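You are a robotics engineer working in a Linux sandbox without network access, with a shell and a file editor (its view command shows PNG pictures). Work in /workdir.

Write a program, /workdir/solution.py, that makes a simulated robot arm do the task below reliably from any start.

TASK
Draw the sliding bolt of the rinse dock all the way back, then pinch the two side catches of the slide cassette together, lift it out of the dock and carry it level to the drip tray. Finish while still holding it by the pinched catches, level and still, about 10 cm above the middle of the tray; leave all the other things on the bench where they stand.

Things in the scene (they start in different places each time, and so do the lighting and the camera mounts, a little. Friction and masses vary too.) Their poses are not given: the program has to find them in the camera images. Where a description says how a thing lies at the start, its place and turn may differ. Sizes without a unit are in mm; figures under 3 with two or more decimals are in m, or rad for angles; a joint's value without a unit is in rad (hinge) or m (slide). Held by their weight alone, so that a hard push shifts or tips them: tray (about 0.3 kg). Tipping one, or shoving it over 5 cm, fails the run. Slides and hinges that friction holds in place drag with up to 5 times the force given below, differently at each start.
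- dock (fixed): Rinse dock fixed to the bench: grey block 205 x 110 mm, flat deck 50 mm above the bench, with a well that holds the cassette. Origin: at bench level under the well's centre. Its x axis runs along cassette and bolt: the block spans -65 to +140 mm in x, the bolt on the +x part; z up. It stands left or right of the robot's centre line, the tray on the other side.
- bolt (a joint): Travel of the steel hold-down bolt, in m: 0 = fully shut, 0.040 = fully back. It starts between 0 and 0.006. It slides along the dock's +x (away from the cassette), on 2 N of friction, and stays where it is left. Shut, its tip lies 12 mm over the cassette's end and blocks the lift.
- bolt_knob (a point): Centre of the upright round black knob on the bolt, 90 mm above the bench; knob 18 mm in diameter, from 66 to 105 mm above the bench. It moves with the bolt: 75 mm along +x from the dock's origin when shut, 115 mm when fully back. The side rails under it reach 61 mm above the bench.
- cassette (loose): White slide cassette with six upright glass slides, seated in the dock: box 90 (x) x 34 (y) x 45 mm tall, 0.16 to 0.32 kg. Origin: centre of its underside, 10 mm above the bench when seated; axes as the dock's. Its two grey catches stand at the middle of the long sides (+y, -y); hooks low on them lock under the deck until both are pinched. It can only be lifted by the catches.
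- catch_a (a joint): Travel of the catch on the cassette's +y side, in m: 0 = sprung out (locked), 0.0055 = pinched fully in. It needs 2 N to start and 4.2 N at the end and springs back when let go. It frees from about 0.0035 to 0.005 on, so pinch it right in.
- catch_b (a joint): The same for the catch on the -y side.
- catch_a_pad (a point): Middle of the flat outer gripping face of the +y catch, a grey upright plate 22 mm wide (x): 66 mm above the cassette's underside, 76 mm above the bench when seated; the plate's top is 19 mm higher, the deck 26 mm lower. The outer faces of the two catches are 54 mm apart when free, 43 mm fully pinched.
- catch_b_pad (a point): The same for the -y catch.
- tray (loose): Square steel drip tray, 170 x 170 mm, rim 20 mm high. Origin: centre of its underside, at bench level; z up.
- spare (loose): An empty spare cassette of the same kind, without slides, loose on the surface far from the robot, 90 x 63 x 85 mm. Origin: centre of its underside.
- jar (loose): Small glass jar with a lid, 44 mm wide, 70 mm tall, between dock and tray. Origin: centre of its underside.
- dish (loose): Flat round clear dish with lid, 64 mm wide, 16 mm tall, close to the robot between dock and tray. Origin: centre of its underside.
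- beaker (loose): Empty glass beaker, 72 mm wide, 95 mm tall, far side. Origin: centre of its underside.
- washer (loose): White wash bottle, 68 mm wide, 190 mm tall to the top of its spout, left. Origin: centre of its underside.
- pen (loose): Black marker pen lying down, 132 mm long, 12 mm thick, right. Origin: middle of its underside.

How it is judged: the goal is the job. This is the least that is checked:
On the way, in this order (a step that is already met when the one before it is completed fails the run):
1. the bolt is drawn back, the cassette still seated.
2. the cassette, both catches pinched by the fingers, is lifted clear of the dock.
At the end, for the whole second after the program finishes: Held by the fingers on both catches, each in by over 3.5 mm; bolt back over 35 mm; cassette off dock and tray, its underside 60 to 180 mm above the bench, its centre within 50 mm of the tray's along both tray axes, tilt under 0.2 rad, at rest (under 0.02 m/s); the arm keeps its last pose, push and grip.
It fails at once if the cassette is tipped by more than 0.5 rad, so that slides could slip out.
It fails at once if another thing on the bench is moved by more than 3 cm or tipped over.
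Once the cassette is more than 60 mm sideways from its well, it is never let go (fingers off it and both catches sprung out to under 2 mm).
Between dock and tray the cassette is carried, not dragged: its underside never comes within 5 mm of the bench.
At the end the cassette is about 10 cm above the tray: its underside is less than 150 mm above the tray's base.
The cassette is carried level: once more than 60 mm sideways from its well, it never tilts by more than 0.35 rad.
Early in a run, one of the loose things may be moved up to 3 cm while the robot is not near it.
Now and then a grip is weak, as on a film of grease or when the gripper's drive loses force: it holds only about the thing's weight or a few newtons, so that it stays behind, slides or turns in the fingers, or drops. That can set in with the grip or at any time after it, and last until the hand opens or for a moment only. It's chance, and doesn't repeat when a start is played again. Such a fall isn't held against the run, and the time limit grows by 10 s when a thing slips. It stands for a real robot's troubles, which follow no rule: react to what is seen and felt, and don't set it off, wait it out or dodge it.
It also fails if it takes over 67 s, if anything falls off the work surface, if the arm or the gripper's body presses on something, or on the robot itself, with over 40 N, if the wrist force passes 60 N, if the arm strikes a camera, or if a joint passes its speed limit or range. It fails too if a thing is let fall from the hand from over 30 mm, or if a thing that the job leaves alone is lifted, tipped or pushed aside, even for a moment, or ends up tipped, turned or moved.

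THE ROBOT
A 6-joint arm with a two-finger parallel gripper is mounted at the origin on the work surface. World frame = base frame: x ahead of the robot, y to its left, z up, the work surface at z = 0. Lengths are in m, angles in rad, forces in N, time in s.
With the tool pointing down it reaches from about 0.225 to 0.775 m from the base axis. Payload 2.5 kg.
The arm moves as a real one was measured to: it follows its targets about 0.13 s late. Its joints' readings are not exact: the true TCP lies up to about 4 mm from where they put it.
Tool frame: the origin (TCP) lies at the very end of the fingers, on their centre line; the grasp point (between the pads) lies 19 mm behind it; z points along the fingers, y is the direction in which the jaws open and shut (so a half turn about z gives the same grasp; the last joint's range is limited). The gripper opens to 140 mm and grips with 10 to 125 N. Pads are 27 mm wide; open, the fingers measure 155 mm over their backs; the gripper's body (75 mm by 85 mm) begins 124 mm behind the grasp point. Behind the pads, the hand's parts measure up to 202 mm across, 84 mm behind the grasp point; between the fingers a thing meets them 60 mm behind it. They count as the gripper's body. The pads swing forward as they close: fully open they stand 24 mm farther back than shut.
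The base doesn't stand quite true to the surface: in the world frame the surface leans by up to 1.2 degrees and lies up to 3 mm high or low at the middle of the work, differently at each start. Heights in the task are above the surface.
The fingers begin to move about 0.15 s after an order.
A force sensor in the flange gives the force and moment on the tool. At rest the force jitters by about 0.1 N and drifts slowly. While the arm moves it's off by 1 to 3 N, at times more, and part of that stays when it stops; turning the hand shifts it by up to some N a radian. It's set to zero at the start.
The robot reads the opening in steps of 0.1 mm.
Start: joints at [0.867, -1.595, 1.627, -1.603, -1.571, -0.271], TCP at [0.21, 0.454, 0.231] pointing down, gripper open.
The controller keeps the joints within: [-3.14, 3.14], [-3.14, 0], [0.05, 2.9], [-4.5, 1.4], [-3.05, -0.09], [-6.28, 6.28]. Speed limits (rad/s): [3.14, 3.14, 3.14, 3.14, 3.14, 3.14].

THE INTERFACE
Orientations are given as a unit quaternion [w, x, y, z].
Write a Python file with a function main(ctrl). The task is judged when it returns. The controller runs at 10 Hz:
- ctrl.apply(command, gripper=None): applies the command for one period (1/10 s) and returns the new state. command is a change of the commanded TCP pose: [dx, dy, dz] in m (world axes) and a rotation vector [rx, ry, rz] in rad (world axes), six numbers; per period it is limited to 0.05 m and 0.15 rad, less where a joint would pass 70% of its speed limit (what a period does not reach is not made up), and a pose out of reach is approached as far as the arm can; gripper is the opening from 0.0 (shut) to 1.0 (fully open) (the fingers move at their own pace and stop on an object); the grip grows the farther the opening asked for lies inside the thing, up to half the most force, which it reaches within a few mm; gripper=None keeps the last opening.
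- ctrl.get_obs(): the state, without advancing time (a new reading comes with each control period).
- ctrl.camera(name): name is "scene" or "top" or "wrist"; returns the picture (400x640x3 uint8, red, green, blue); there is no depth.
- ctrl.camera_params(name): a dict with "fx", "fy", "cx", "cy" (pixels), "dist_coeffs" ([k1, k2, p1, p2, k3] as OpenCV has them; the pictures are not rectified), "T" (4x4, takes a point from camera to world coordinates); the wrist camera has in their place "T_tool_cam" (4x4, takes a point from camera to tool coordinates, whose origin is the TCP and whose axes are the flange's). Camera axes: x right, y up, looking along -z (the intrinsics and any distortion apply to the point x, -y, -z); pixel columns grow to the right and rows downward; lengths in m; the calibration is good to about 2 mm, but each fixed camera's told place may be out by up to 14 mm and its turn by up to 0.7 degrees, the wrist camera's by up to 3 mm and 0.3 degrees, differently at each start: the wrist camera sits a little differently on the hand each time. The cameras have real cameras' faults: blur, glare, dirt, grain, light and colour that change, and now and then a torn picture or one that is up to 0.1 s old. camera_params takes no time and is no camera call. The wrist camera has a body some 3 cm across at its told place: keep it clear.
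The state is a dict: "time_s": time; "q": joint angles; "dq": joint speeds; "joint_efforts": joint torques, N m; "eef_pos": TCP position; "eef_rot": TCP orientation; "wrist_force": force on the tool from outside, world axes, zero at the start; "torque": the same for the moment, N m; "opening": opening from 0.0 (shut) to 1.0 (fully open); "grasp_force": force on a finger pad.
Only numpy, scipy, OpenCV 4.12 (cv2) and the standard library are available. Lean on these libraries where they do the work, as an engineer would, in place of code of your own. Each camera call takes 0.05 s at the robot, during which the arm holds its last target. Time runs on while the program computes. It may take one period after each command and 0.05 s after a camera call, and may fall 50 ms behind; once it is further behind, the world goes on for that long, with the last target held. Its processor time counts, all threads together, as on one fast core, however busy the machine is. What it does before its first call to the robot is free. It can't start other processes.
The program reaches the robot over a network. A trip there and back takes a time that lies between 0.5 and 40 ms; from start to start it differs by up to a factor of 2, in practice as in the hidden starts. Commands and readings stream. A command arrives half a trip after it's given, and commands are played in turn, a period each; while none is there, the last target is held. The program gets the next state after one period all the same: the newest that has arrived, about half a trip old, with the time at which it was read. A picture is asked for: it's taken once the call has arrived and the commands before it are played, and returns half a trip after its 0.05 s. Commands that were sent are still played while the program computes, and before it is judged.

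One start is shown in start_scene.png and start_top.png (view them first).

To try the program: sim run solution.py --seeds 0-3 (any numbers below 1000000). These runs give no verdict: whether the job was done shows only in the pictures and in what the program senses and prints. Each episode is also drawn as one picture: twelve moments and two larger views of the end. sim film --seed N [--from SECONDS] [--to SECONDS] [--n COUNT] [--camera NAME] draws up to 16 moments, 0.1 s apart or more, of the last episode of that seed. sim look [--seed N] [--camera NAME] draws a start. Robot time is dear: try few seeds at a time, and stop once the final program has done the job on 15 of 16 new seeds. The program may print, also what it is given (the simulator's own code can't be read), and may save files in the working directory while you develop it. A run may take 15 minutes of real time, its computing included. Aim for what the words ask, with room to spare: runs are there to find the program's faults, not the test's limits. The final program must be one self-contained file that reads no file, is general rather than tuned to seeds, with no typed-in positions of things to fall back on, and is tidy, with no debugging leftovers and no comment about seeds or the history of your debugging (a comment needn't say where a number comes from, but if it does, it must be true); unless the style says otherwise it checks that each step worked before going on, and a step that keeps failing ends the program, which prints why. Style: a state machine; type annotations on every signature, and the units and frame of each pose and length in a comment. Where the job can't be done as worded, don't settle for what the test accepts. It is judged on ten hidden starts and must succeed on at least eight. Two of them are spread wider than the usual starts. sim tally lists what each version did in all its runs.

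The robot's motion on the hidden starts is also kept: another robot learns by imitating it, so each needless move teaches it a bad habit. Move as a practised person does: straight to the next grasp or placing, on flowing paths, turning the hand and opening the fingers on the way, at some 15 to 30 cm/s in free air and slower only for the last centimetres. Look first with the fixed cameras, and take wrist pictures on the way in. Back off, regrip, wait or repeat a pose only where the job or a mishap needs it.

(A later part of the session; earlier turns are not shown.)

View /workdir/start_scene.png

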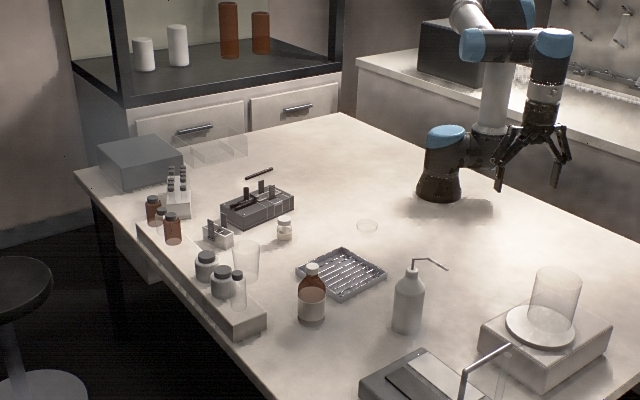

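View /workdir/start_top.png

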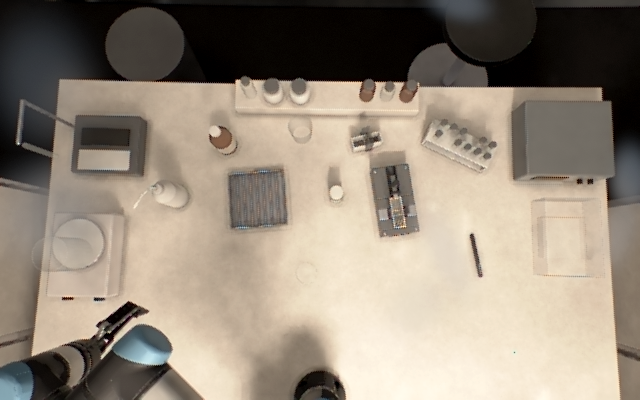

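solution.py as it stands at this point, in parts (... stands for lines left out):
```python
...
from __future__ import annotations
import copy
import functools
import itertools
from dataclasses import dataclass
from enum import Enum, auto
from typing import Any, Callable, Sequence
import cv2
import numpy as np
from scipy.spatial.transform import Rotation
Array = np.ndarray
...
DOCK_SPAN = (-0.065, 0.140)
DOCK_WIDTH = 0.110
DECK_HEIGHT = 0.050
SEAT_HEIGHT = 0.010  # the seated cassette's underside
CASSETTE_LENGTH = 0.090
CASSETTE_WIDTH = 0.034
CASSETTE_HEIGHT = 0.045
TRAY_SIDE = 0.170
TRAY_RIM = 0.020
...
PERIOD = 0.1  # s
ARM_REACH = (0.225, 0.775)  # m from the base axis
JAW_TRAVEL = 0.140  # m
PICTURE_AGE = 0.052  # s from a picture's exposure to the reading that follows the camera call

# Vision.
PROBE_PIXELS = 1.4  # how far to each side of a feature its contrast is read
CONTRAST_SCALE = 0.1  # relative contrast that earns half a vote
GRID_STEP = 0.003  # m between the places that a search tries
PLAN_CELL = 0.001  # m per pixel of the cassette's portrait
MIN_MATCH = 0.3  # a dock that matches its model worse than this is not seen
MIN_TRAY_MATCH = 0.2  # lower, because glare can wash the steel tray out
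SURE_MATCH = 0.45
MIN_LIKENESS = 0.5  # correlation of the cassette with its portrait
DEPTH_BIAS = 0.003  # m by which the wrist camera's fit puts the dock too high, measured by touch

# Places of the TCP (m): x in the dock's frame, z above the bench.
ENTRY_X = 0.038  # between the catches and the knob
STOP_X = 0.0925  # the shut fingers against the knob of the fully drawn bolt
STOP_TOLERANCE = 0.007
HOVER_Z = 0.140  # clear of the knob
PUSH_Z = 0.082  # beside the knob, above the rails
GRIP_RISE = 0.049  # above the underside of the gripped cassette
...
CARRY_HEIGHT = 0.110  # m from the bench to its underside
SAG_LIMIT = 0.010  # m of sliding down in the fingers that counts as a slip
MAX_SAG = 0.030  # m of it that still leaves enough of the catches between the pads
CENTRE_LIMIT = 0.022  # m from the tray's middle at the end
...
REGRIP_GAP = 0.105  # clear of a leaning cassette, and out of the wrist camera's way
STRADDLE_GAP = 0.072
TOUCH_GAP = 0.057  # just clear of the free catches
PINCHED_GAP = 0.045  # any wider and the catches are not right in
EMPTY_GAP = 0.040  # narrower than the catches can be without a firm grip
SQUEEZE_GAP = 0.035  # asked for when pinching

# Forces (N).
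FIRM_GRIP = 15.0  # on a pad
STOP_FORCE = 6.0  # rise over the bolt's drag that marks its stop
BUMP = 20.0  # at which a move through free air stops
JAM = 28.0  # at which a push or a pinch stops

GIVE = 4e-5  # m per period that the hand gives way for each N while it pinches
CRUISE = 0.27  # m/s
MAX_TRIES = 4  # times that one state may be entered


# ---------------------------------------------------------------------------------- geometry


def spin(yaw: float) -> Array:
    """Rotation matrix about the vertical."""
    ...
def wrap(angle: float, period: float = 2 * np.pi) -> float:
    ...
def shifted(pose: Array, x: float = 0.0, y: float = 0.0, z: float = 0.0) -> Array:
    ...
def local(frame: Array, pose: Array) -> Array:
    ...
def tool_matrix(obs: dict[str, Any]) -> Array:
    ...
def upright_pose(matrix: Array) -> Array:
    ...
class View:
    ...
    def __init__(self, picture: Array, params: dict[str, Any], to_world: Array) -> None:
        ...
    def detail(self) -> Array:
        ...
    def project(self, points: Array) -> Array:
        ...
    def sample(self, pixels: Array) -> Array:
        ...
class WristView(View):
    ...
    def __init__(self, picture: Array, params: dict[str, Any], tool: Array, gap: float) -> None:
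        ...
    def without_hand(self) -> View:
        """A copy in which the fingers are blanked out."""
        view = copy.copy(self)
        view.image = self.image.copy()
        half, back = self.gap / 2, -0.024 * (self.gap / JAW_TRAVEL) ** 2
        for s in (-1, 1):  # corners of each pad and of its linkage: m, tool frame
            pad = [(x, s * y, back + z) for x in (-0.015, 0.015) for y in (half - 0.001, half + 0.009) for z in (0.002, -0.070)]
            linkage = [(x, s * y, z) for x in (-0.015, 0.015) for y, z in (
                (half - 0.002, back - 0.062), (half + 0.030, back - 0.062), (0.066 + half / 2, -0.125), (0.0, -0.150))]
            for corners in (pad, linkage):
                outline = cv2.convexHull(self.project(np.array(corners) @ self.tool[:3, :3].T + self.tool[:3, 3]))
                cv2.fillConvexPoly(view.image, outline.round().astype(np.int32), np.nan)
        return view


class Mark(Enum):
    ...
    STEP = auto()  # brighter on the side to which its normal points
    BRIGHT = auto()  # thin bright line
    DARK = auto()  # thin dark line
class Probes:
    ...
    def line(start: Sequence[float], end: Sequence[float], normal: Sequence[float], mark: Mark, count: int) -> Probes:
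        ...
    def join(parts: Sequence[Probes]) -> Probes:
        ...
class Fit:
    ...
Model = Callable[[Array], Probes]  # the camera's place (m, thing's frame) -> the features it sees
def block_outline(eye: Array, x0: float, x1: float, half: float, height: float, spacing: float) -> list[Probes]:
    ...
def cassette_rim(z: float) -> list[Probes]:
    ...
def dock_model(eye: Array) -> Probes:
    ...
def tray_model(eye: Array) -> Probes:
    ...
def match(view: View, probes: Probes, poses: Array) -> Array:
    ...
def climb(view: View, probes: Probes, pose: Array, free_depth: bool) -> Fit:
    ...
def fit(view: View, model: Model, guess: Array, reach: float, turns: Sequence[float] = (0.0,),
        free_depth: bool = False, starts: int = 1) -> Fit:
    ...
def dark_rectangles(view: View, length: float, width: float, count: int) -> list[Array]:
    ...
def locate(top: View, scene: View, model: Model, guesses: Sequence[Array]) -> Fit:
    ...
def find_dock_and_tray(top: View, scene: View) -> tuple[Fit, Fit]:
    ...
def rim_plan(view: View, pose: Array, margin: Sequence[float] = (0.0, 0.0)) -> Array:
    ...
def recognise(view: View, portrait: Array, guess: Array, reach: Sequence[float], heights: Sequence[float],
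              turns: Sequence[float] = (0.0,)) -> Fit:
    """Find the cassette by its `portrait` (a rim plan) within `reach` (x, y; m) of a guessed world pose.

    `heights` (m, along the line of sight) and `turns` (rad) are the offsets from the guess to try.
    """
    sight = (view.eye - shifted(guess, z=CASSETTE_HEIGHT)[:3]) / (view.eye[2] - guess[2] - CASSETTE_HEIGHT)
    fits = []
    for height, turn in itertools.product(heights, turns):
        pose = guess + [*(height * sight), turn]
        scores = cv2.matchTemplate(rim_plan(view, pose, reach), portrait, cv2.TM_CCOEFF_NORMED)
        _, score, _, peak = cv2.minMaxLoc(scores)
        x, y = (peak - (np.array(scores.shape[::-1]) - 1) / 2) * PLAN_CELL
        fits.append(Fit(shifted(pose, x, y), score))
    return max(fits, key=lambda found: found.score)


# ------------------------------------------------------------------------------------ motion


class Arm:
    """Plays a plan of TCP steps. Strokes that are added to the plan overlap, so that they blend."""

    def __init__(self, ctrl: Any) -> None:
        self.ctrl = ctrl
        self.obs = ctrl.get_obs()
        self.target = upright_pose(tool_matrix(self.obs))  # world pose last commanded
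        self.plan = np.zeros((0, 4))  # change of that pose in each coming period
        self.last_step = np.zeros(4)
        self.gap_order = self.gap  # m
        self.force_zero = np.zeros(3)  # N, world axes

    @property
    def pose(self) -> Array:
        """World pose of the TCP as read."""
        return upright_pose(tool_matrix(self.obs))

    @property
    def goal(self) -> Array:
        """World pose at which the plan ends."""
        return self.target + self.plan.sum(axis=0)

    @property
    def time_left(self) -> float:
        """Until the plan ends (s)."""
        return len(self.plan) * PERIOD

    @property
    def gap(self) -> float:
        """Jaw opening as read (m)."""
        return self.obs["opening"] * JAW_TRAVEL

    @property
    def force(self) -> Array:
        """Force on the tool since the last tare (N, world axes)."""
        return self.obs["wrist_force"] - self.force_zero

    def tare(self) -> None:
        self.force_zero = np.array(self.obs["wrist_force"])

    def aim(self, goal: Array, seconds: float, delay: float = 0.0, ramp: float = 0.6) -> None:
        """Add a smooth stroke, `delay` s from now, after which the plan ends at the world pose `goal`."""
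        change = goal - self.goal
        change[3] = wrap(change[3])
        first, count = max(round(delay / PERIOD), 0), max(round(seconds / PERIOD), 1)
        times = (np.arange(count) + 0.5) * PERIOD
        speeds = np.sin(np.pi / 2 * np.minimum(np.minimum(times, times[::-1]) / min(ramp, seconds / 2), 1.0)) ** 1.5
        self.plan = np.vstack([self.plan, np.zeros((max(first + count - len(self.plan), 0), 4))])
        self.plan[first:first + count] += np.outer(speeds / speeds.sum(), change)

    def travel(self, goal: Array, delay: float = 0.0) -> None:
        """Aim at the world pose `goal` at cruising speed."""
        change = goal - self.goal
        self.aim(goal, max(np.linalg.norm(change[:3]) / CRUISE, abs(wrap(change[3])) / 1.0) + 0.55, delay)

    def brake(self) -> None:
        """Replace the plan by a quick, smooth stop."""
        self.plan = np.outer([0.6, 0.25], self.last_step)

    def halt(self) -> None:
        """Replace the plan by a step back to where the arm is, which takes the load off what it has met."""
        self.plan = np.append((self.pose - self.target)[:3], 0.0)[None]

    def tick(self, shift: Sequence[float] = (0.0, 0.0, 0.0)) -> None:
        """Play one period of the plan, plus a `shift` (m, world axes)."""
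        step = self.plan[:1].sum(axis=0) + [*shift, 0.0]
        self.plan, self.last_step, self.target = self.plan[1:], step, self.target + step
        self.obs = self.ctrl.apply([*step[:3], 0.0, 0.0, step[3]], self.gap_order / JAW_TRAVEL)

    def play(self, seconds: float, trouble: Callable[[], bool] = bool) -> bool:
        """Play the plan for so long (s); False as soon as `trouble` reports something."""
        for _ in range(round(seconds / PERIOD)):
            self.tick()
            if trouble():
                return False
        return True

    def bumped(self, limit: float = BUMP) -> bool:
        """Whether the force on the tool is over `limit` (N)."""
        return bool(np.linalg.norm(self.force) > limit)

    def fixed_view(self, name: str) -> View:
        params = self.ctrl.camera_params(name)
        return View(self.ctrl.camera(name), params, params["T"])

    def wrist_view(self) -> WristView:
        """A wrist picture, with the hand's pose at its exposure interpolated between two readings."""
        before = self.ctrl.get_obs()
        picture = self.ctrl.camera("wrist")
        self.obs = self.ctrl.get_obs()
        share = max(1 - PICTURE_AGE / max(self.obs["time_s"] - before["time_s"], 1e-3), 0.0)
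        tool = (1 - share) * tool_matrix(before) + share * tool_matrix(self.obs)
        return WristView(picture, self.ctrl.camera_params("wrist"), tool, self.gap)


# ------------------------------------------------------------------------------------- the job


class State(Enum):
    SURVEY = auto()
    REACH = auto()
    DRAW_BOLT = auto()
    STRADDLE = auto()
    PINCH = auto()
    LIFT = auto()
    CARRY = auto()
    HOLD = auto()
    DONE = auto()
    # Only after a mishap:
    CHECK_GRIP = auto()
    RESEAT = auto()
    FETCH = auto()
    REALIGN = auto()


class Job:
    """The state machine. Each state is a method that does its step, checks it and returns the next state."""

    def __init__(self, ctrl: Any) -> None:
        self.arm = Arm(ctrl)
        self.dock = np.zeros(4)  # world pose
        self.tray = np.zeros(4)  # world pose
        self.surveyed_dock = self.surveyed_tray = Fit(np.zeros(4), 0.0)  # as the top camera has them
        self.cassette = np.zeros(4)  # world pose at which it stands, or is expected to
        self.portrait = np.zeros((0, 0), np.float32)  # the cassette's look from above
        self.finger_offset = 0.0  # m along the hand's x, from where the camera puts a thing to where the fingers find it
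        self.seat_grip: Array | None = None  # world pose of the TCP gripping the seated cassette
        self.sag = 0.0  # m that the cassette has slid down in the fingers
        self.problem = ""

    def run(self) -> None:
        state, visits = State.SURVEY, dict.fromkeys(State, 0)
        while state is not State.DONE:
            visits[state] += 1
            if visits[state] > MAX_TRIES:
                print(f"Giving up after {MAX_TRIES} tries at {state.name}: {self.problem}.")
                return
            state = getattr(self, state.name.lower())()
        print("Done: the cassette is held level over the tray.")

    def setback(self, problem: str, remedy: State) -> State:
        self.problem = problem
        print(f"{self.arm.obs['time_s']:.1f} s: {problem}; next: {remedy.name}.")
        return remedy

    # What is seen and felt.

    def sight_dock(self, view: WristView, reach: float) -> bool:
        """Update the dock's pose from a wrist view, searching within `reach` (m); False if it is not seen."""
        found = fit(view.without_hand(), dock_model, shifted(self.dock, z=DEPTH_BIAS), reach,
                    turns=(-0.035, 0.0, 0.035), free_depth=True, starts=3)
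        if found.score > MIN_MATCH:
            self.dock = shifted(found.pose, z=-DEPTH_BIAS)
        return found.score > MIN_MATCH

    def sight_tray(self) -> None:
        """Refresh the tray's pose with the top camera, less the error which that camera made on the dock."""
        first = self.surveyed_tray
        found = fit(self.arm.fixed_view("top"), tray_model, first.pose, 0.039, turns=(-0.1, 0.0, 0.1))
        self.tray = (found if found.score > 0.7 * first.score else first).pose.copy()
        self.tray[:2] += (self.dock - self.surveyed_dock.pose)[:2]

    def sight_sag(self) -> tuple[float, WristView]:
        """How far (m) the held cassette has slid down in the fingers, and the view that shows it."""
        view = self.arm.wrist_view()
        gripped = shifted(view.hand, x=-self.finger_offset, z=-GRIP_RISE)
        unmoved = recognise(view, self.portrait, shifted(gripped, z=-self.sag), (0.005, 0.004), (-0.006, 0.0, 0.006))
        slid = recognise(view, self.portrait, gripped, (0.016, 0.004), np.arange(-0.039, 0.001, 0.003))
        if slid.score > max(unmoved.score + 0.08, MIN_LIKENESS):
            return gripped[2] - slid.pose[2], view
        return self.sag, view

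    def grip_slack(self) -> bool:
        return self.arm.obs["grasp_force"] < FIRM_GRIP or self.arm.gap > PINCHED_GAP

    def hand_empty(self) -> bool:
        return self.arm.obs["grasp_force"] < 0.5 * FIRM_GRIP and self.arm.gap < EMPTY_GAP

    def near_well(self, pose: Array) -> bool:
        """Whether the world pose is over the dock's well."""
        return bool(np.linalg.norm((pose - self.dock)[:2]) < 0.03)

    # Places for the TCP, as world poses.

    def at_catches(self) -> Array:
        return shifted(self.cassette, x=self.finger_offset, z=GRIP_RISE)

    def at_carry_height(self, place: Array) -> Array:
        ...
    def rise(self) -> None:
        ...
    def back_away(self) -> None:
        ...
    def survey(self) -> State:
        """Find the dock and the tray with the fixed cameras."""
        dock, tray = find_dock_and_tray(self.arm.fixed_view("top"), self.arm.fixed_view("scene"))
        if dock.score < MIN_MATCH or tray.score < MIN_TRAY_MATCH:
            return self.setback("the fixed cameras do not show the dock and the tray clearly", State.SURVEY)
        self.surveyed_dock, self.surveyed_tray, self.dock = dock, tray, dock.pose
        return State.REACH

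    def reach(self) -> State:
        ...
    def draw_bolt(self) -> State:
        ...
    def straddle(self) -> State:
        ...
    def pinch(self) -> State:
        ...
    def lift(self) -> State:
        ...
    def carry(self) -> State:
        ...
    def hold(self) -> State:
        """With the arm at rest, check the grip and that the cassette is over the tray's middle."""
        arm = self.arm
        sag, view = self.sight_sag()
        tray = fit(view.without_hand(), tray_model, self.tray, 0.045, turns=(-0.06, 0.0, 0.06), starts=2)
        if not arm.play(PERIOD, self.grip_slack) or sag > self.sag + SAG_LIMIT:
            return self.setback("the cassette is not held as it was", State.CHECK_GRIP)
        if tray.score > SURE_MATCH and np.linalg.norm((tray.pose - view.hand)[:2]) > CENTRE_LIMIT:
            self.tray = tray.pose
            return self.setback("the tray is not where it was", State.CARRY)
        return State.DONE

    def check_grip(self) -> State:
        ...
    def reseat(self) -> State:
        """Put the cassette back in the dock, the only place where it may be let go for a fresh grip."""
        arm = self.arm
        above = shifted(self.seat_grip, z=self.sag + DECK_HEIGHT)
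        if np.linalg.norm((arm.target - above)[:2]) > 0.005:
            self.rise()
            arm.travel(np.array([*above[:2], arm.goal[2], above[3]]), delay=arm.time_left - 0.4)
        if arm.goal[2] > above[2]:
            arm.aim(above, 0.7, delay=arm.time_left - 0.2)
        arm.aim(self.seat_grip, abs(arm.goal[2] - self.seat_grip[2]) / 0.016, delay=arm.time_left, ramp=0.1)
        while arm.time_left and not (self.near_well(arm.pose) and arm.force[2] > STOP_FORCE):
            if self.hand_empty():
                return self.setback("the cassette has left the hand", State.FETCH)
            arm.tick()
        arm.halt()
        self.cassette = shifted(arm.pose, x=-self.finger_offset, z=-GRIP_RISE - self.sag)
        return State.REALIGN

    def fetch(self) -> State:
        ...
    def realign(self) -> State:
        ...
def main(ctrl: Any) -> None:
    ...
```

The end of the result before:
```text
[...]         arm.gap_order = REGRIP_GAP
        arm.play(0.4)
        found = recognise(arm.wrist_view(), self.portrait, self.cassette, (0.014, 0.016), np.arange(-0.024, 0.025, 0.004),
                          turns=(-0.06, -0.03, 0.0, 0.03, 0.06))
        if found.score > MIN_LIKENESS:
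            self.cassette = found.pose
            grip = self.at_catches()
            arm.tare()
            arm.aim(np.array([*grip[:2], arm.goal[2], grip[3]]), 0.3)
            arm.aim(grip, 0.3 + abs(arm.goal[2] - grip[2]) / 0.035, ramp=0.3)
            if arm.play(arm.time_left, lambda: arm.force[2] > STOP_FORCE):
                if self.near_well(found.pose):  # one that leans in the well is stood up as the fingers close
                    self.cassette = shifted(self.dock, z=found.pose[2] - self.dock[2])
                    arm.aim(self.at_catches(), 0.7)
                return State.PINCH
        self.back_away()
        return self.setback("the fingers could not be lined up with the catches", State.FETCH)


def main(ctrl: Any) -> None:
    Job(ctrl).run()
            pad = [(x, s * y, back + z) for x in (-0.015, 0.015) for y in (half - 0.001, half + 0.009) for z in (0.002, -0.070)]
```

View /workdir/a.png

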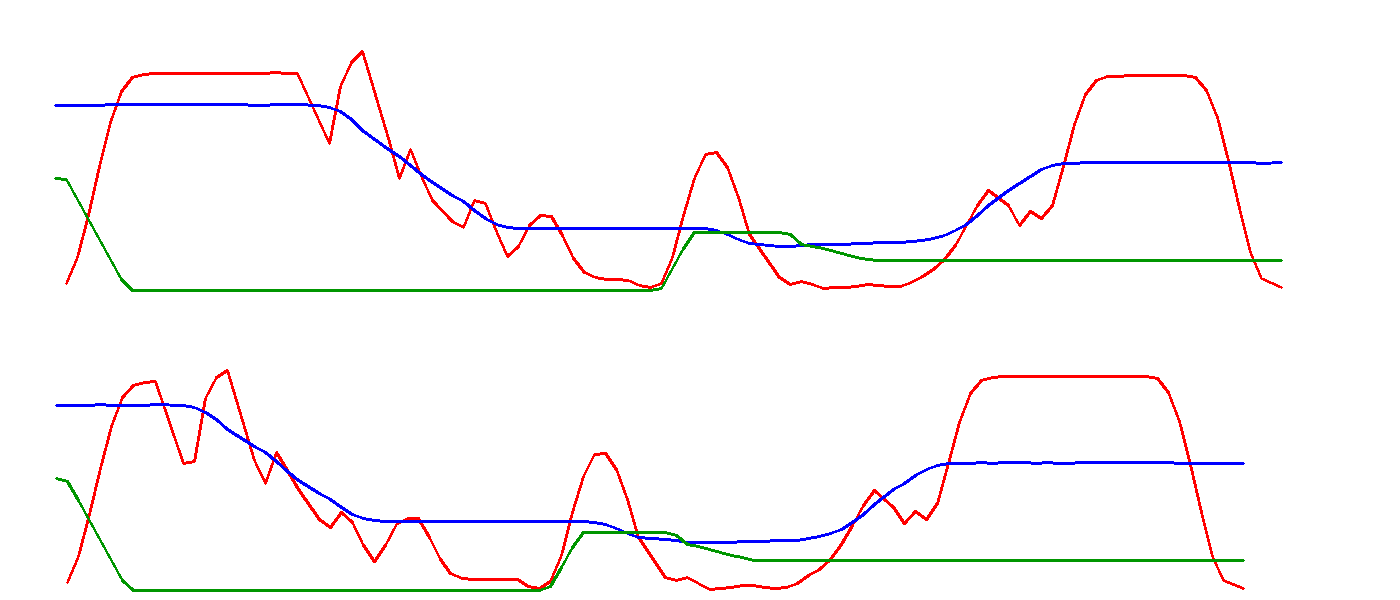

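```bash
cd /workdir; python3 - <<'E'
s=open('solution.py').read()
def rep(a,b):
    global s
    assert a in s,a
    s=s.replace(a,b)
rep("while arm.time_left and not (self.near_well(arm.pose) and arm.force[2] > STOP_FORCE):","while arm.time_left and not (arm.pose[2] < above[2] + 0.005 and arm.force[2] > STOP_FORCE):")
rep("trouble: Callable[[], bool] = bool)","trouble: Callable[[], bool] | None = None)"); rep("            if trouble():","            if trouble and trouble():")
rep("MIN_MATCH = 0.3  # a dock that matches its model worse than this is not seen\nMIN_TRAY_MATCH = 0.2  # lower, because glare can wash the steel tray out\nSURE_MATCH = 0.45\n",
"MIN_MATCH = 0.3  # a thing that matches its model worse than this is not seen\nFAINT_MATCH = 0.2  # will do in the survey, if a second look is no clearer\nSURE_MATCH = 0.45  # enough to overrule an earlier finding\n")
rep("        if dock.score < MIN_MATCH or tray.score < MIN_TRAY_MATCH:","        if min(dock.score, tray.score) < (MIN_MATCH if self.visits[State.SURVEY] == 1 else FAINT_MATCH):")
rep('''        self.problem = ""
''','''        self.visits = dict.fromkeys(State, 0)
        self.problem = ""
''')
rep('''        state, visits = State.SURVEY, dict.fromkeys(State, 0)
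        while state is not State.DONE:
            visits[state] += 1
            if visits[state] > MAX_TRIES:''','''        state = State.SURVEY
        while state is not State.DONE:
            self.visits[state] += 1
            if self.visits[state] > MAX_TRIES:''')
rep('''        print("Done: the cassette is held level over the tray.")\n''','')
rep('''        if tray.score > SURE_MATCH and np.linalg.norm((tray.pose - view.hand)[:2]) > CENTRE_LIMIT:
            self.tray = tray.pose
            return self.setback("the tray is not where it was", State.CARRY)
''','''        if tray.score > SURE_MATCH:
            self.tray = tray.pose
        off_centre = np.linalg.norm((self.tray - view.hand)[:2])
        if off_centre > CENTRE_LIMIT:
            return self.setback("the tray is not where it was", State.CARRY)
        print(f"{arm.obs['time_s']:.1f} s: done; holding the cassette {off_centre * 1000:.0f} mm from the tray's middle, "
              f"jaws at {arm.gap * 1000:.1f} mm and {arm.obs['grasp_force']:.0f} N.")
''')
rep('''            pad = [(x, s * y, back + z) for x in (-0.015, 0.015) for y in (half - 0.001, half + 0.009) for z in (0.002, -0.070)]''','''            pad = [(x, s * y, back + z) for x in (-0.015, 0.015)
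                   for y in (half - 0.001, half + 0.009) for z in (0.002, -0.070)]''')
rep("        self.aim(goal, max(np.linalg.norm(change[:3]) / CRUISE, abs(wrap(change[3])) / 1.0) + 0.55, delay)","        cruising = max(np.linalg.norm(change[:3]) / CRUISE, abs(wrap(change[3])) / TURN_RATE)\n        self.aim(goal, cruising + 0.55, delay)  # plus the time lost in speeding up and slowing down")
rep("CRUISE = 0.27  # m/s\n","CRUISE = 0.27  # m/s\nTURN_RATE = 1.0  # rad/s\n")
rep("    # Places for the TCP, as world poses.","    # Places for the TCP, as world poses, and moves that several states share.")
rep("        return shifted(self.cassette, x=self.finger","        \"\"\"With the pads on either side of the standing cassette's catches.\"\"\"\n        return shifted(self.cassette, x=self.finger")
rep("self.last_step = np.zeros(4)\n","self.last_step = np.zeros(4)  # and in the last one\n")
rep("STOP_FORCE = 6.0  # rise over the bolt's drag that marks its stop","STOP_FORCE = 6.0  # rise that marks a contact, such as the bolt's stop")
rep('"""Add a smooth stroke, `delay` s from now, after which the plan ends at the world pose `goal`."""','"""Add a smooth stroke after which the plan ends at the world pose `goal`.\n\n        It starts in `delay` s, lasts `seconds`, and takes up to `ramp` s to speed up and to slow down.\n        """')
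open('solution.py','w').write(s)
E
cat > t5.py <<'E'
from solution import *
import pickle,glob
rng=np.random.default_rng(0)
def deg(im,k):
    x=im.astype(np.float32)
    if k==0: x=cv2.GaussianBlur(x,(0,0),1.1)
    if k==1: x=x+rng.normal(0,14,x.shape)
    if k==2: x=x*1.5
    if k==3: x=cv2.GaussianBlur(x,(0,0),.7)*.35+rng.normal(0,5,x.shape)
    if k==4: x=cv2.GaussianBlur(x,(0,0),.7)*.5+110+rng.normal(0,4,x.shape)
    return x.clip(0,255).astype(np.uint8)
for f in sorted(glob.glob('d/s*.pk')):
    d=pickle.load(open(f,'rb')); run=lambda k:find_dock_and_tray(*[View(deg(d[n],k),d[n+'_p'],d[n+'_p']['T']) for n in('top','scene')])
    a,b=run(-1); o=f
    for k in range(5):
        c,e=run(k); ok=np.linalg.norm(local(a.pose,c.pose)*[1,1,1,.1])<.012 and np.linalg.norm((b.pose-e.pose)[:2])<.015
        o+=' %s %.2f/%.2f'%('ok ' if ok else 'BAD',c.score,e.score)
    print(o)
E
OMP_NUM_THREADS=1 python3 t5.py; sed -n '/^# -.* geometry/,/^# -.* motion/p' solution.py
```

```text
d/s000.pk ok  0.29/0.56 ok  0.40/0.62 ok  0.37/0.64 ok  0.35/0.58 ok  0.22/0.39
d/s001.pk ok  0.34/0.55 ok  0.46/0.52 ok  0.48/0.54 ok  0.41/0.55 ok  0.27/0.35
d/s002.pk ok  0.32/0.63 ok  0.47/0.65 ok  0.48/0.53 ok  0.38/0.64 ok  0.25/0.49
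d/s003.pk ok  0.36/0.71 ok  0.50/0.74 ok  0.53/0.72 ok  0.42/0.74 ok  0.28/0.54
d/s004.pk ok  0.38/0.73 ok  0.49/0.78 ok  0.51/0.78 ok  0.42/0.75 ok  0.31/0.55
d/s005.pk ok  0.42/0.73 ok  0.55/0.75 ok  0.49/0.64 ok  0.48/0.75 ok  0.34/0.58
d/s006.pk ok  0.40/0.70 ok  0.55/0.71 ok  0.55/0.71 ok  0.48/0.70 ok  0.28/0.49
d/s007.pk ok  0.42/0.64 ok  0.55/0.68 ok  0.58/0.68 ok  0.49/0.65 ok  0.33/0.48
d/s008.pk ok  0.39/0.67 ok  0.53/0.72 ok  0.57/0.68 ok  0.48/0.68 ok  0.32/0.52
d/s009.pk ok  0.29/0.22 BAD 0.45/0.23 BAD 0.11/0.19 ok  0.38/0.26 ok  0.27/0.16
d/s010.pk ok  0.32/0.45 ok  0.41/0.54 BAD 0.12/0.28 ok  0.37/0.51 ok  0.28/0.35
d/s011.pk ok  0.37/0.70 ok  0.51/0.75 ok  0.52/0.76 ok  0.43/0.73 ok  0.30/0.52
# ---------------------------------------------------------------------------------- geometry


def spin(yaw: float) -> Array:
    """Rotation matrix about the vertical."""
    return Rotation.from_rotvec([0.0, 0.0, yaw]).as_matrix()


def wrap(angle: float, period: float = 2 * np.pi) -> float:
    """The angle (rad) nearest to zero that differs from `angle` by whole periods."""
    return (angle + period / 2) % period - period / 2


def shifted(pose: Array, x: float = 0.0, y: float = 0.0, z: float = 0.0) -> Array:
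    """World pose of the point (x, y, z), given in m in the frame of `pose`."""
    return pose + np.append(spin(pose[3]) @ [x, y, z], 0.0)


def local(frame: Array, pose: Array) -> Array:
    """The world pose `pose` expressed in the frame of the world pose `frame`."""
    return np.append((pose - frame)[:3] @ spin(frame[3]), wrap(pose[3] - frame[3]))


def tool_matrix(obs: dict[str, Any]) -> Array:
    """4x4 transform from tool to world coordinates (m)."""
    matrix = np.eye(4)
    matrix[:3, :3] = Rotation.from_quat(np.roll(obs["eef_rot"], -1)).as_matrix()
    matrix[:3, 3] = obs["eef_pos"]
    return matrix


def upright_pose(matrix: Array) -> Array:
    """World pose of a 4x4 tool-to-world transform; its yaw is that of the tool's x axis."""
    return np.append(matrix[:3, 3], np.arctan2(matrix[1, 0], matrix[0, 0]))


# ------------------------------------------------------------------------------------ vision


class View:
    """One picture, evened out in brightness, with the camera's calibration and place."""

    def __init__(self, picture: Array, params: dict[str, Any], to_world: Array) -> None:
        grey = cv2.GaussianBlur(cv2.cvtColor(picture, cv2.COLOR_RGB2GRAY).astype(np.float32), (0, 0), 0.6)
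        self.image = grey / (0.5 * cv2.blur(grey, (81, 81)) + 0.5 * float(grey.mean()) + 1.0)
        self.params = params
        self.eye = to_world[:3, 3]  # m, world frame
        self.axes = to_world[:3, :3]

    @functools.cached_property
    def detail(self) -> Array:
        """The picture without its shading, and with its highlights tamed."""
        fine = self.image / cv2.GaussianBlur(self.image, (0, 0), 3.0).clip(0.05) - 1
        return fine / (np.abs(fine) + 2 * CONTRAST_SCALE)

    def project(self, points: Array) -> Array:
        """Pixels (..., 2) of world points (..., 3; m)."""
        cam = ((points - self.eye) @ self.axes).astype(np.float32)
        depth = np.maximum(-cam[..., 2], 1e-3)
        x, y = cam[..., 0] / depth, -cam[..., 1] / depth
        k1, k2, p1, p2, k3 = (float(k) for k in self.params["dist_coeffs"])
        if any((k1, k2, p1, p2, k3)):
            r2 = x * x + y * y
            radial = 1 + r2 * (k1 + r2 * (k2 + r2 * k3))
            x, y = (x * radial + 2 * p1 * x * y + p2 * (r2 + 2 * x * x),
                    y * radial + 2 * p2 * x * y + p1 * (r2 + 2 * y * y))
        return np.stack([self.params["fx"] * x + self.params["cx"],
                         self.params["fy"] * y + self.params["cy"]], -1).astype(np.float32)

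    def sample(self, pixels: Array) -> Array:
        """Brightness at pixels (rows, columns, 2); NaN where nothing can be seen."""
        return cv2.remap(self.image, pixels, None, cv2.INTER_LINEAR, borderValue=np.nan)


class WristView(View):
    """A view from the hand. `tool`: 4x4 tool-to-world transform (m); `gap`: jaw opening (m)."""

    def __init__(self, picture: Array, params: dict[str, Any], tool: Array, gap: float) -> None:
        super().__init__(picture, params, tool @ params["T_tool_cam"])
        self.tool, self.gap = tool, gap
        self.hand = upright_pose(tool)  # world pose of the TCP

    def without_hand(self) -> View:
        """A copy in which the fingers are blanked out."""
        view = copy.copy(self)
        view.image = self.image.copy()
        half, back = self.gap / 2, -0.024 * (self.gap / JAW_TRAVEL) ** 2
        for s in (-1, 1):  # corners of each pad and of its linkage: m, tool frame
            pad = [(x, s * y, back + z) for x in (-0.015, 0.015)
                   for y in (half - 0.001, half + 0.009) for z in (0.002, -0.070)]
            linkage = [(x, s * y, z) for x in (-0.015, 0.015) for y, z in (
                (half - 0.002, back - 0.062), (half + 0.030, back - 0.062), (0.066 + half / 2, -0.125), (0.0, -0.150))]
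            for corners in (pad, linkage):
                outline = cv2.convexHull(self.project(np.array(corners) @ self.tool[:3, :3].T + self.tool[:3, 3]))
                cv2.fillConvexPoly(view.image, outline.round().astype(np.int32), np.nan)
        return view


class Mark(Enum):
    """How a straight feature of a thing looks in a picture."""
    STEP = auto()  # brighter on the side to which its normal points
    BRIGHT = auto()  # thin bright line
    DARK = auto()  # thin dark line


@dataclass(frozen=True)
class Probes:
    """Points on a thing's features, with the direction across each feature (m, thing's frame)."""
    points: Array
    normals: Array
    marks: Array

    @staticmethod
    def line(start: Sequence[float], end: Sequence[float], normal: Sequence[float], mark: Mark, count: int) -> Probes:
        share = (np.arange(count)[:, None] + 0.5) / count
        return Probes(np.add(start, share * np.subtract(end, start)), np.tile(normal, (count, 1)),
                      np.full(count, mark.value))

    @staticmethod
    def join(parts: Sequence[Probes]) -> Probes:
        return Probes(np.vstack([p.points for p in parts]), np.vstack([p.normals for p in parts]),
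                      np.concatenate([p.marks for p in parts]))


@dataclass(frozen=True)
class Fit:
    """A thing's world pose as found in a picture, and how well it matches there (-1 to 1)."""
    pose: Array
    score: float


Model = Callable[[Array], Probes]  # the camera's place (m, thing's frame) -> the features it sees


def block_outline(eye: Array, x0: float, x1: float, half: float, height: float, spacing: float) -> list[Probes]:
    """Silhouette of a dark block: the foot of each side that faces the camera, the top of the others."""
    lines = []
    for x, s in ((x0, -1), (x1, 1)):
        z = 0.0 if s * (eye[0] - x) > 0 else height
        lines.append(Probes.line((x, -half, z), (x, half, z), (s, 0, 0), Mark.STEP, round(2 * half / spacing)))
        y = s * half
        z = 0.0 if s * (eye[1] - y) > 0 else height
        lines.append(Probes.line((x0, y, z), (x1, y, z), (0, s, 0), Mark.STEP, round((x1 - x0) / spacing)))
    return lines


def cassette_rim(z: float) -> list[Probes]:
    """The white rim of the cassette, at height z (m)."""
    x, y = 0.0437, 0.0157
    return [line for s in (-1, 1) for line in (
        Probes.line((-x, s * y, z), (x, s * y, z), (0, 1, 0), Mark.BRIGHT, 12),
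        Probes.line((s * x, -y, z), (s * x, y, z), (1, 0, 0), Mark.BRIGHT, 6))]


def dock_model(eye: Array) -> Probes:
    """The dock's block, what shows on its deck, and the seated cassette."""
    deck, rim = DECK_HEIGHT, SEAT_HEIGHT + CASSETTE_HEIGHT
    lines = block_outline(eye, *DOCK_SPAN, DOCK_WIDTH / 2, deck, 0.012) + cassette_rim(rim)
    for s in (-1, 1):
        lines += [
            Probes.line((0.046, s * 0.022, deck), (0.046, s * 0.052, deck), (1, 0, 0), Mark.DARK, 5),  # seam
            Probes.line((0.055, s * 0.014, 0.056), (0.135, s * 0.014, 0.056), (0, s, 0), Mark.STEP, 6),  # rail
            Probes.line((0.088, s * 0.007, 0.064), (0.102, s * 0.007, 0.064), (0, -s, 0), Mark.STEP, 2),  # bolt
            Probes.line((-0.044, s * 0.0175, rim), (0.044, s * 0.0175, rim), (0, -s, 0), Mark.STEP, 6),  # well's side
            Probes.line((s * 0.0455, -0.017, rim), (s * 0.0455, 0.017, rim), (-s, 0, 0), Mark.STEP, 4),  # well's end
            Probes.line((0.015, s * 0.020, deck), (0.015, s * 0.027, deck), (1, 0, 0), Mark.STEP, 2)]  # catch's slot
        for x, (u, v) in itertools.product((-0.0565, 0.1305), ((1, 0), (-1, 0), (0, 1), (0, -1))):  # screw heads
            spot = (x + 0.0033 * u, s * 0.0465 + 0.0033 * v, deck + 0.001)
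            lines.append(Probes.line(spot, spot, (-u, -v, 0), Mark.STEP, 1))
    return Probes.join(lines)


def tray_model(eye: Array) -> Probes:
    """The tray's outline."""
    return Probes.join(block_outline(eye, -TRAY_SIDE / 2, TRAY_SIDE / 2, TRAY_SIDE / 2, TRAY_RIM, 0.010))


def match(view: View, probes: Probes, poses: Array) -> Array:
    """How well the features show in the view (-1 to 1) at each of some neighbouring world poses."""
    yaws, which = np.unique(poses[:, 3], return_inverse=True)
    turned = np.stack([probes.points @ spin(yaw).T for yaw in yaws])
    middle = poses.mean(axis=0)
    placed = probes.points @ spin(middle[3]).T + middle[:3]
    across = view.project(placed + 0.001 * probes.normals @ spin(middle[3]).T) - view.project(placed)
    across *= PROBE_PIXELS / (np.linalg.norm(across, axis=1, keepdims=True) + 1e-9)
    pixels = view.project(turned[which] + poses[:, None, :3])
    before, on, after = (view.sample(pixels + k * across) for k in (-1, 0, 1))
    line_sign = np.where(probes.marks == Mark.BRIGHT.value, 1, -1).astype(np.float32)
    contrast = np.where(probes.marks == Mark.STEP.value, after - before,
                        line_sign * (2 * on - before - after) - 0.5 * np.abs(after - before))
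    votes = contrast / (np.abs(contrast) + CONTRAST_SCALE)
    return np.nansum(votes, axis=1) / np.maximum(np.isfinite(votes).sum(axis=1), 0.6 * len(probes.marks))


def climb(view: View, probes: Probes, pose: Array, free_depth: bool) -> Fit:
    """Climb from a world pose to the best match nearby, in ever smaller steps."""
    sight = (view.eye - pose[:3]) / (view.eye[2] - pose[2])
    axes = np.array([[1, 0, 0, 0], [0, 1, 0, 0], [0, 0, 0, 10]] + [[*(3 * sight), 0]] * free_depth)
    moves = np.array(list(itertools.product((0, -1, 1), repeat=len(axes)))) @ axes
    step, score = 0.0016, -1.0  # m
    for _ in range(12):
        scores = match(view, probes, pose + step * moves)
        best = scores.argmax()
        pose, score = pose + step * moves[best], float(scores[best])
        step /= 2 if best == 0 else 1
        if step < 0.0003:
            break
    return Fit(pose, score)


def fit(view: View, model: Model, guess: Array, reach: float, turns: Sequence[float] = (0.0,),
        free_depth: bool = False, starts: int = 1) -> Fit:
    """Fit a model within `reach` (m) of a guessed world pose, trying the yaw offsets `turns` (rad).

    The best `starts` separate places on a grid are refined. With `free_depth` the height is fitted too.
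    """
    probes = model(local(guess, np.append(view.eye, 0.0))[:3])
    shifts = np.arange(-round(reach / GRID_STEP), round(reach / GRID_STEP) + 1) * GRID_STEP
    poses = guess + np.stack(np.meshgrid(shifts, shifts, [0.0], turns), -1).reshape(-1, 4)
    scores = match(view, probes, poses)
    fits = []
    for _ in range(starts):
        start = poses[scores.argmax()]
        fits.append(climb(view, probes, start, free_depth))
        scores[np.linalg.norm((poses - start)[:, :2], axis=1) < 2.5 * GRID_STEP] = -1.0
    return max(fits, key=lambda found: found.score)


def dark_rectangles(view: View, length: float, width: float, count: int) -> list[Array]:
    """World poses of the centres of the likeliest dark length x width (m) rectangles within reach."""
    size, cell = 256, 0.004  # a bird's-eye map of the bench: cells per side, m per cell
    x, y = np.meshgrid(np.arange(size) * cell, (np.arange(size) - size / 2) * cell)
    plan = np.nan_to_num(view.sample(view.project(np.dstack([x, y, np.full_like(x, TRAY_RIM)]))), nan=1.0)
    a, b = round(length / 2 / cell), round(width / 2 / cell)
    best, best_yaw = np.full_like(plan, -1.0), np.zeros_like(plan)
    for degrees in range(-45, 45 if a == b else 135, 4):
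        turn = cv2.getRotationMatrix2D((size / 2, size / 2), degrees, 1.0)
        turned = cv2.warpAffine(plan, turn, plan.shape, borderMode=cv2.BORDER_REPLICATE)
        sides = []
        for axis, offset, run, slack in ((1, a, (1, 2 * b - 1), (1, 3)), (0, b, (2 * a - 1, 1), (3, 1))):
            slope = cv2.Sobel(turned, -1, axis, 1 - axis, ksize=1)
            edge = cv2.blur(slope / (np.abs(slope) + CONTRAST_SCALE), run)
            sides += [np.roll(cv2.dilate(s * edge, np.ones(slack, np.uint8)), -s * offset, axis) for s in (-1, 1)]
        score = cv2.warpAffine(sum(sides) / 4 + np.minimum.reduce(sides), turn, plan.shape, flags=cv2.WARP_INVERSE_MAP)
        best_yaw[score > best] = np.radians(degrees)
        best = np.maximum(best, score)
    radius = np.hypot(x, y)
    best[(radius < ARM_REACH[0]) | (radius > ARM_REACH[1])] = -1.0
    found = []
    for _ in range(count):
        peak = np.unravel_index(best.argmax(), best.shape)
        found.append(np.array([x[peak], y[peak], 0.0, best_yaw[peak]]))
        best[np.hypot(x - x[peak], y - y[peak]) < 0.04] = -1.0
    return found


def locate(top: View, scene: View, model: Model, guesses: Sequence[Array]) -> Fit:
    """Fit each guessed world pose in the top view, and keep the one that both fixed cameras bear out best."""
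    fits = sorted((fit(top, model, guess, 0.030, turns=(-0.06, 0.0, 0.06)) for guess in guesses), key=lambda f: -f.score)
    return max(fits[:2], key=lambda f: 2 * f.score + fit(scene, model, f.pose, 0.045).score)


def find_dock_and_tray(top: View, scene: View) -> tuple[Fit, Fit]:
    """The dock and the tray, from the fixed cameras."""
    tray = locate(top, scene, tray_model, dark_rectangles(top, TRAY_SIDE, TRAY_SIDE, 5))
    centres = dark_rectangles(top, DOCK_SPAN[1] - DOCK_SPAN[0], DOCK_WIDTH, 12)
    centres.sort(key=lambda centre: bool(centre[1] * tray.pose[1] > 0))
    guesses = [shifted(centre + [0, 0, 0, flip], x=-sum(DOCK_SPAN) / 2) for centre in centres[:3] for flip in (0.0, np.pi)]
    return locate(top, scene, dock_model, guesses), tray


def rim_plan(view: View, pose: Array, margin: Sequence[float] = (0.0, 0.0)) -> Array:
    """Fine detail, seen from straight above, in the plane of the rim of a cassette at a world pose.

    The picture covers the rim and a `margin` (x, y; m) around it; its columns run along the cassette's x.
    """
    cells = np.round(np.add((CASSETTE_LENGTH / 2, CASSETTE_WIDTH / 2), margin) / PLAN_CELL)
    x, y = np.meshgrid(*(np.arange(-n, n + 1) * PLAN_CELL for n in cells))
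    points = np.dstack([x, y, np.full_like(x, CASSETTE_HEIGHT)]) @ spin(pose[3]).T + pose[:3]
    return cv2.remap(view.detail, view.project(points), None, cv2.INTER_LINEAR)


def recognise(view: View, portrait: Array, guess: Array, reach: Sequence[float], heights: Sequence[float],
              turns: Sequence[float] = (0.0,)) -> Fit:
    """Find the cassette by its `portrait` (a rim plan) within `reach` (x, y; m) of a guessed world pose.

    `heights` (m, along the line of sight) and `turns` (rad) are the offsets from the guess to try.
    """
    sight = (view.eye - shifted(guess, z=CASSETTE_HEIGHT)[:3]) / (view.eye[2] - guess[2] - CASSETTE_HEIGHT)
    fits = []
    for height, turn in itertools.product(heights, turns):
        pose = guess + [*(height * sight), turn]
        scores = cv2.matchTemplate(rim_plan(view, pose, reach), portrait, cv2.TM_CCOEFF_NORMED)
        _, score, _, peak = cv2.minMaxLoc(scores)
        x, y = (peak - (np.array(scores.shape[::-1]) - 1) / 2) * PLAN_CELL
        fits.append(Fit(shifted(pose, x, y), score))
    return max(fits, key=lambda found: found.score)


# ------------------------------------------------------------------------------------ motion
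```

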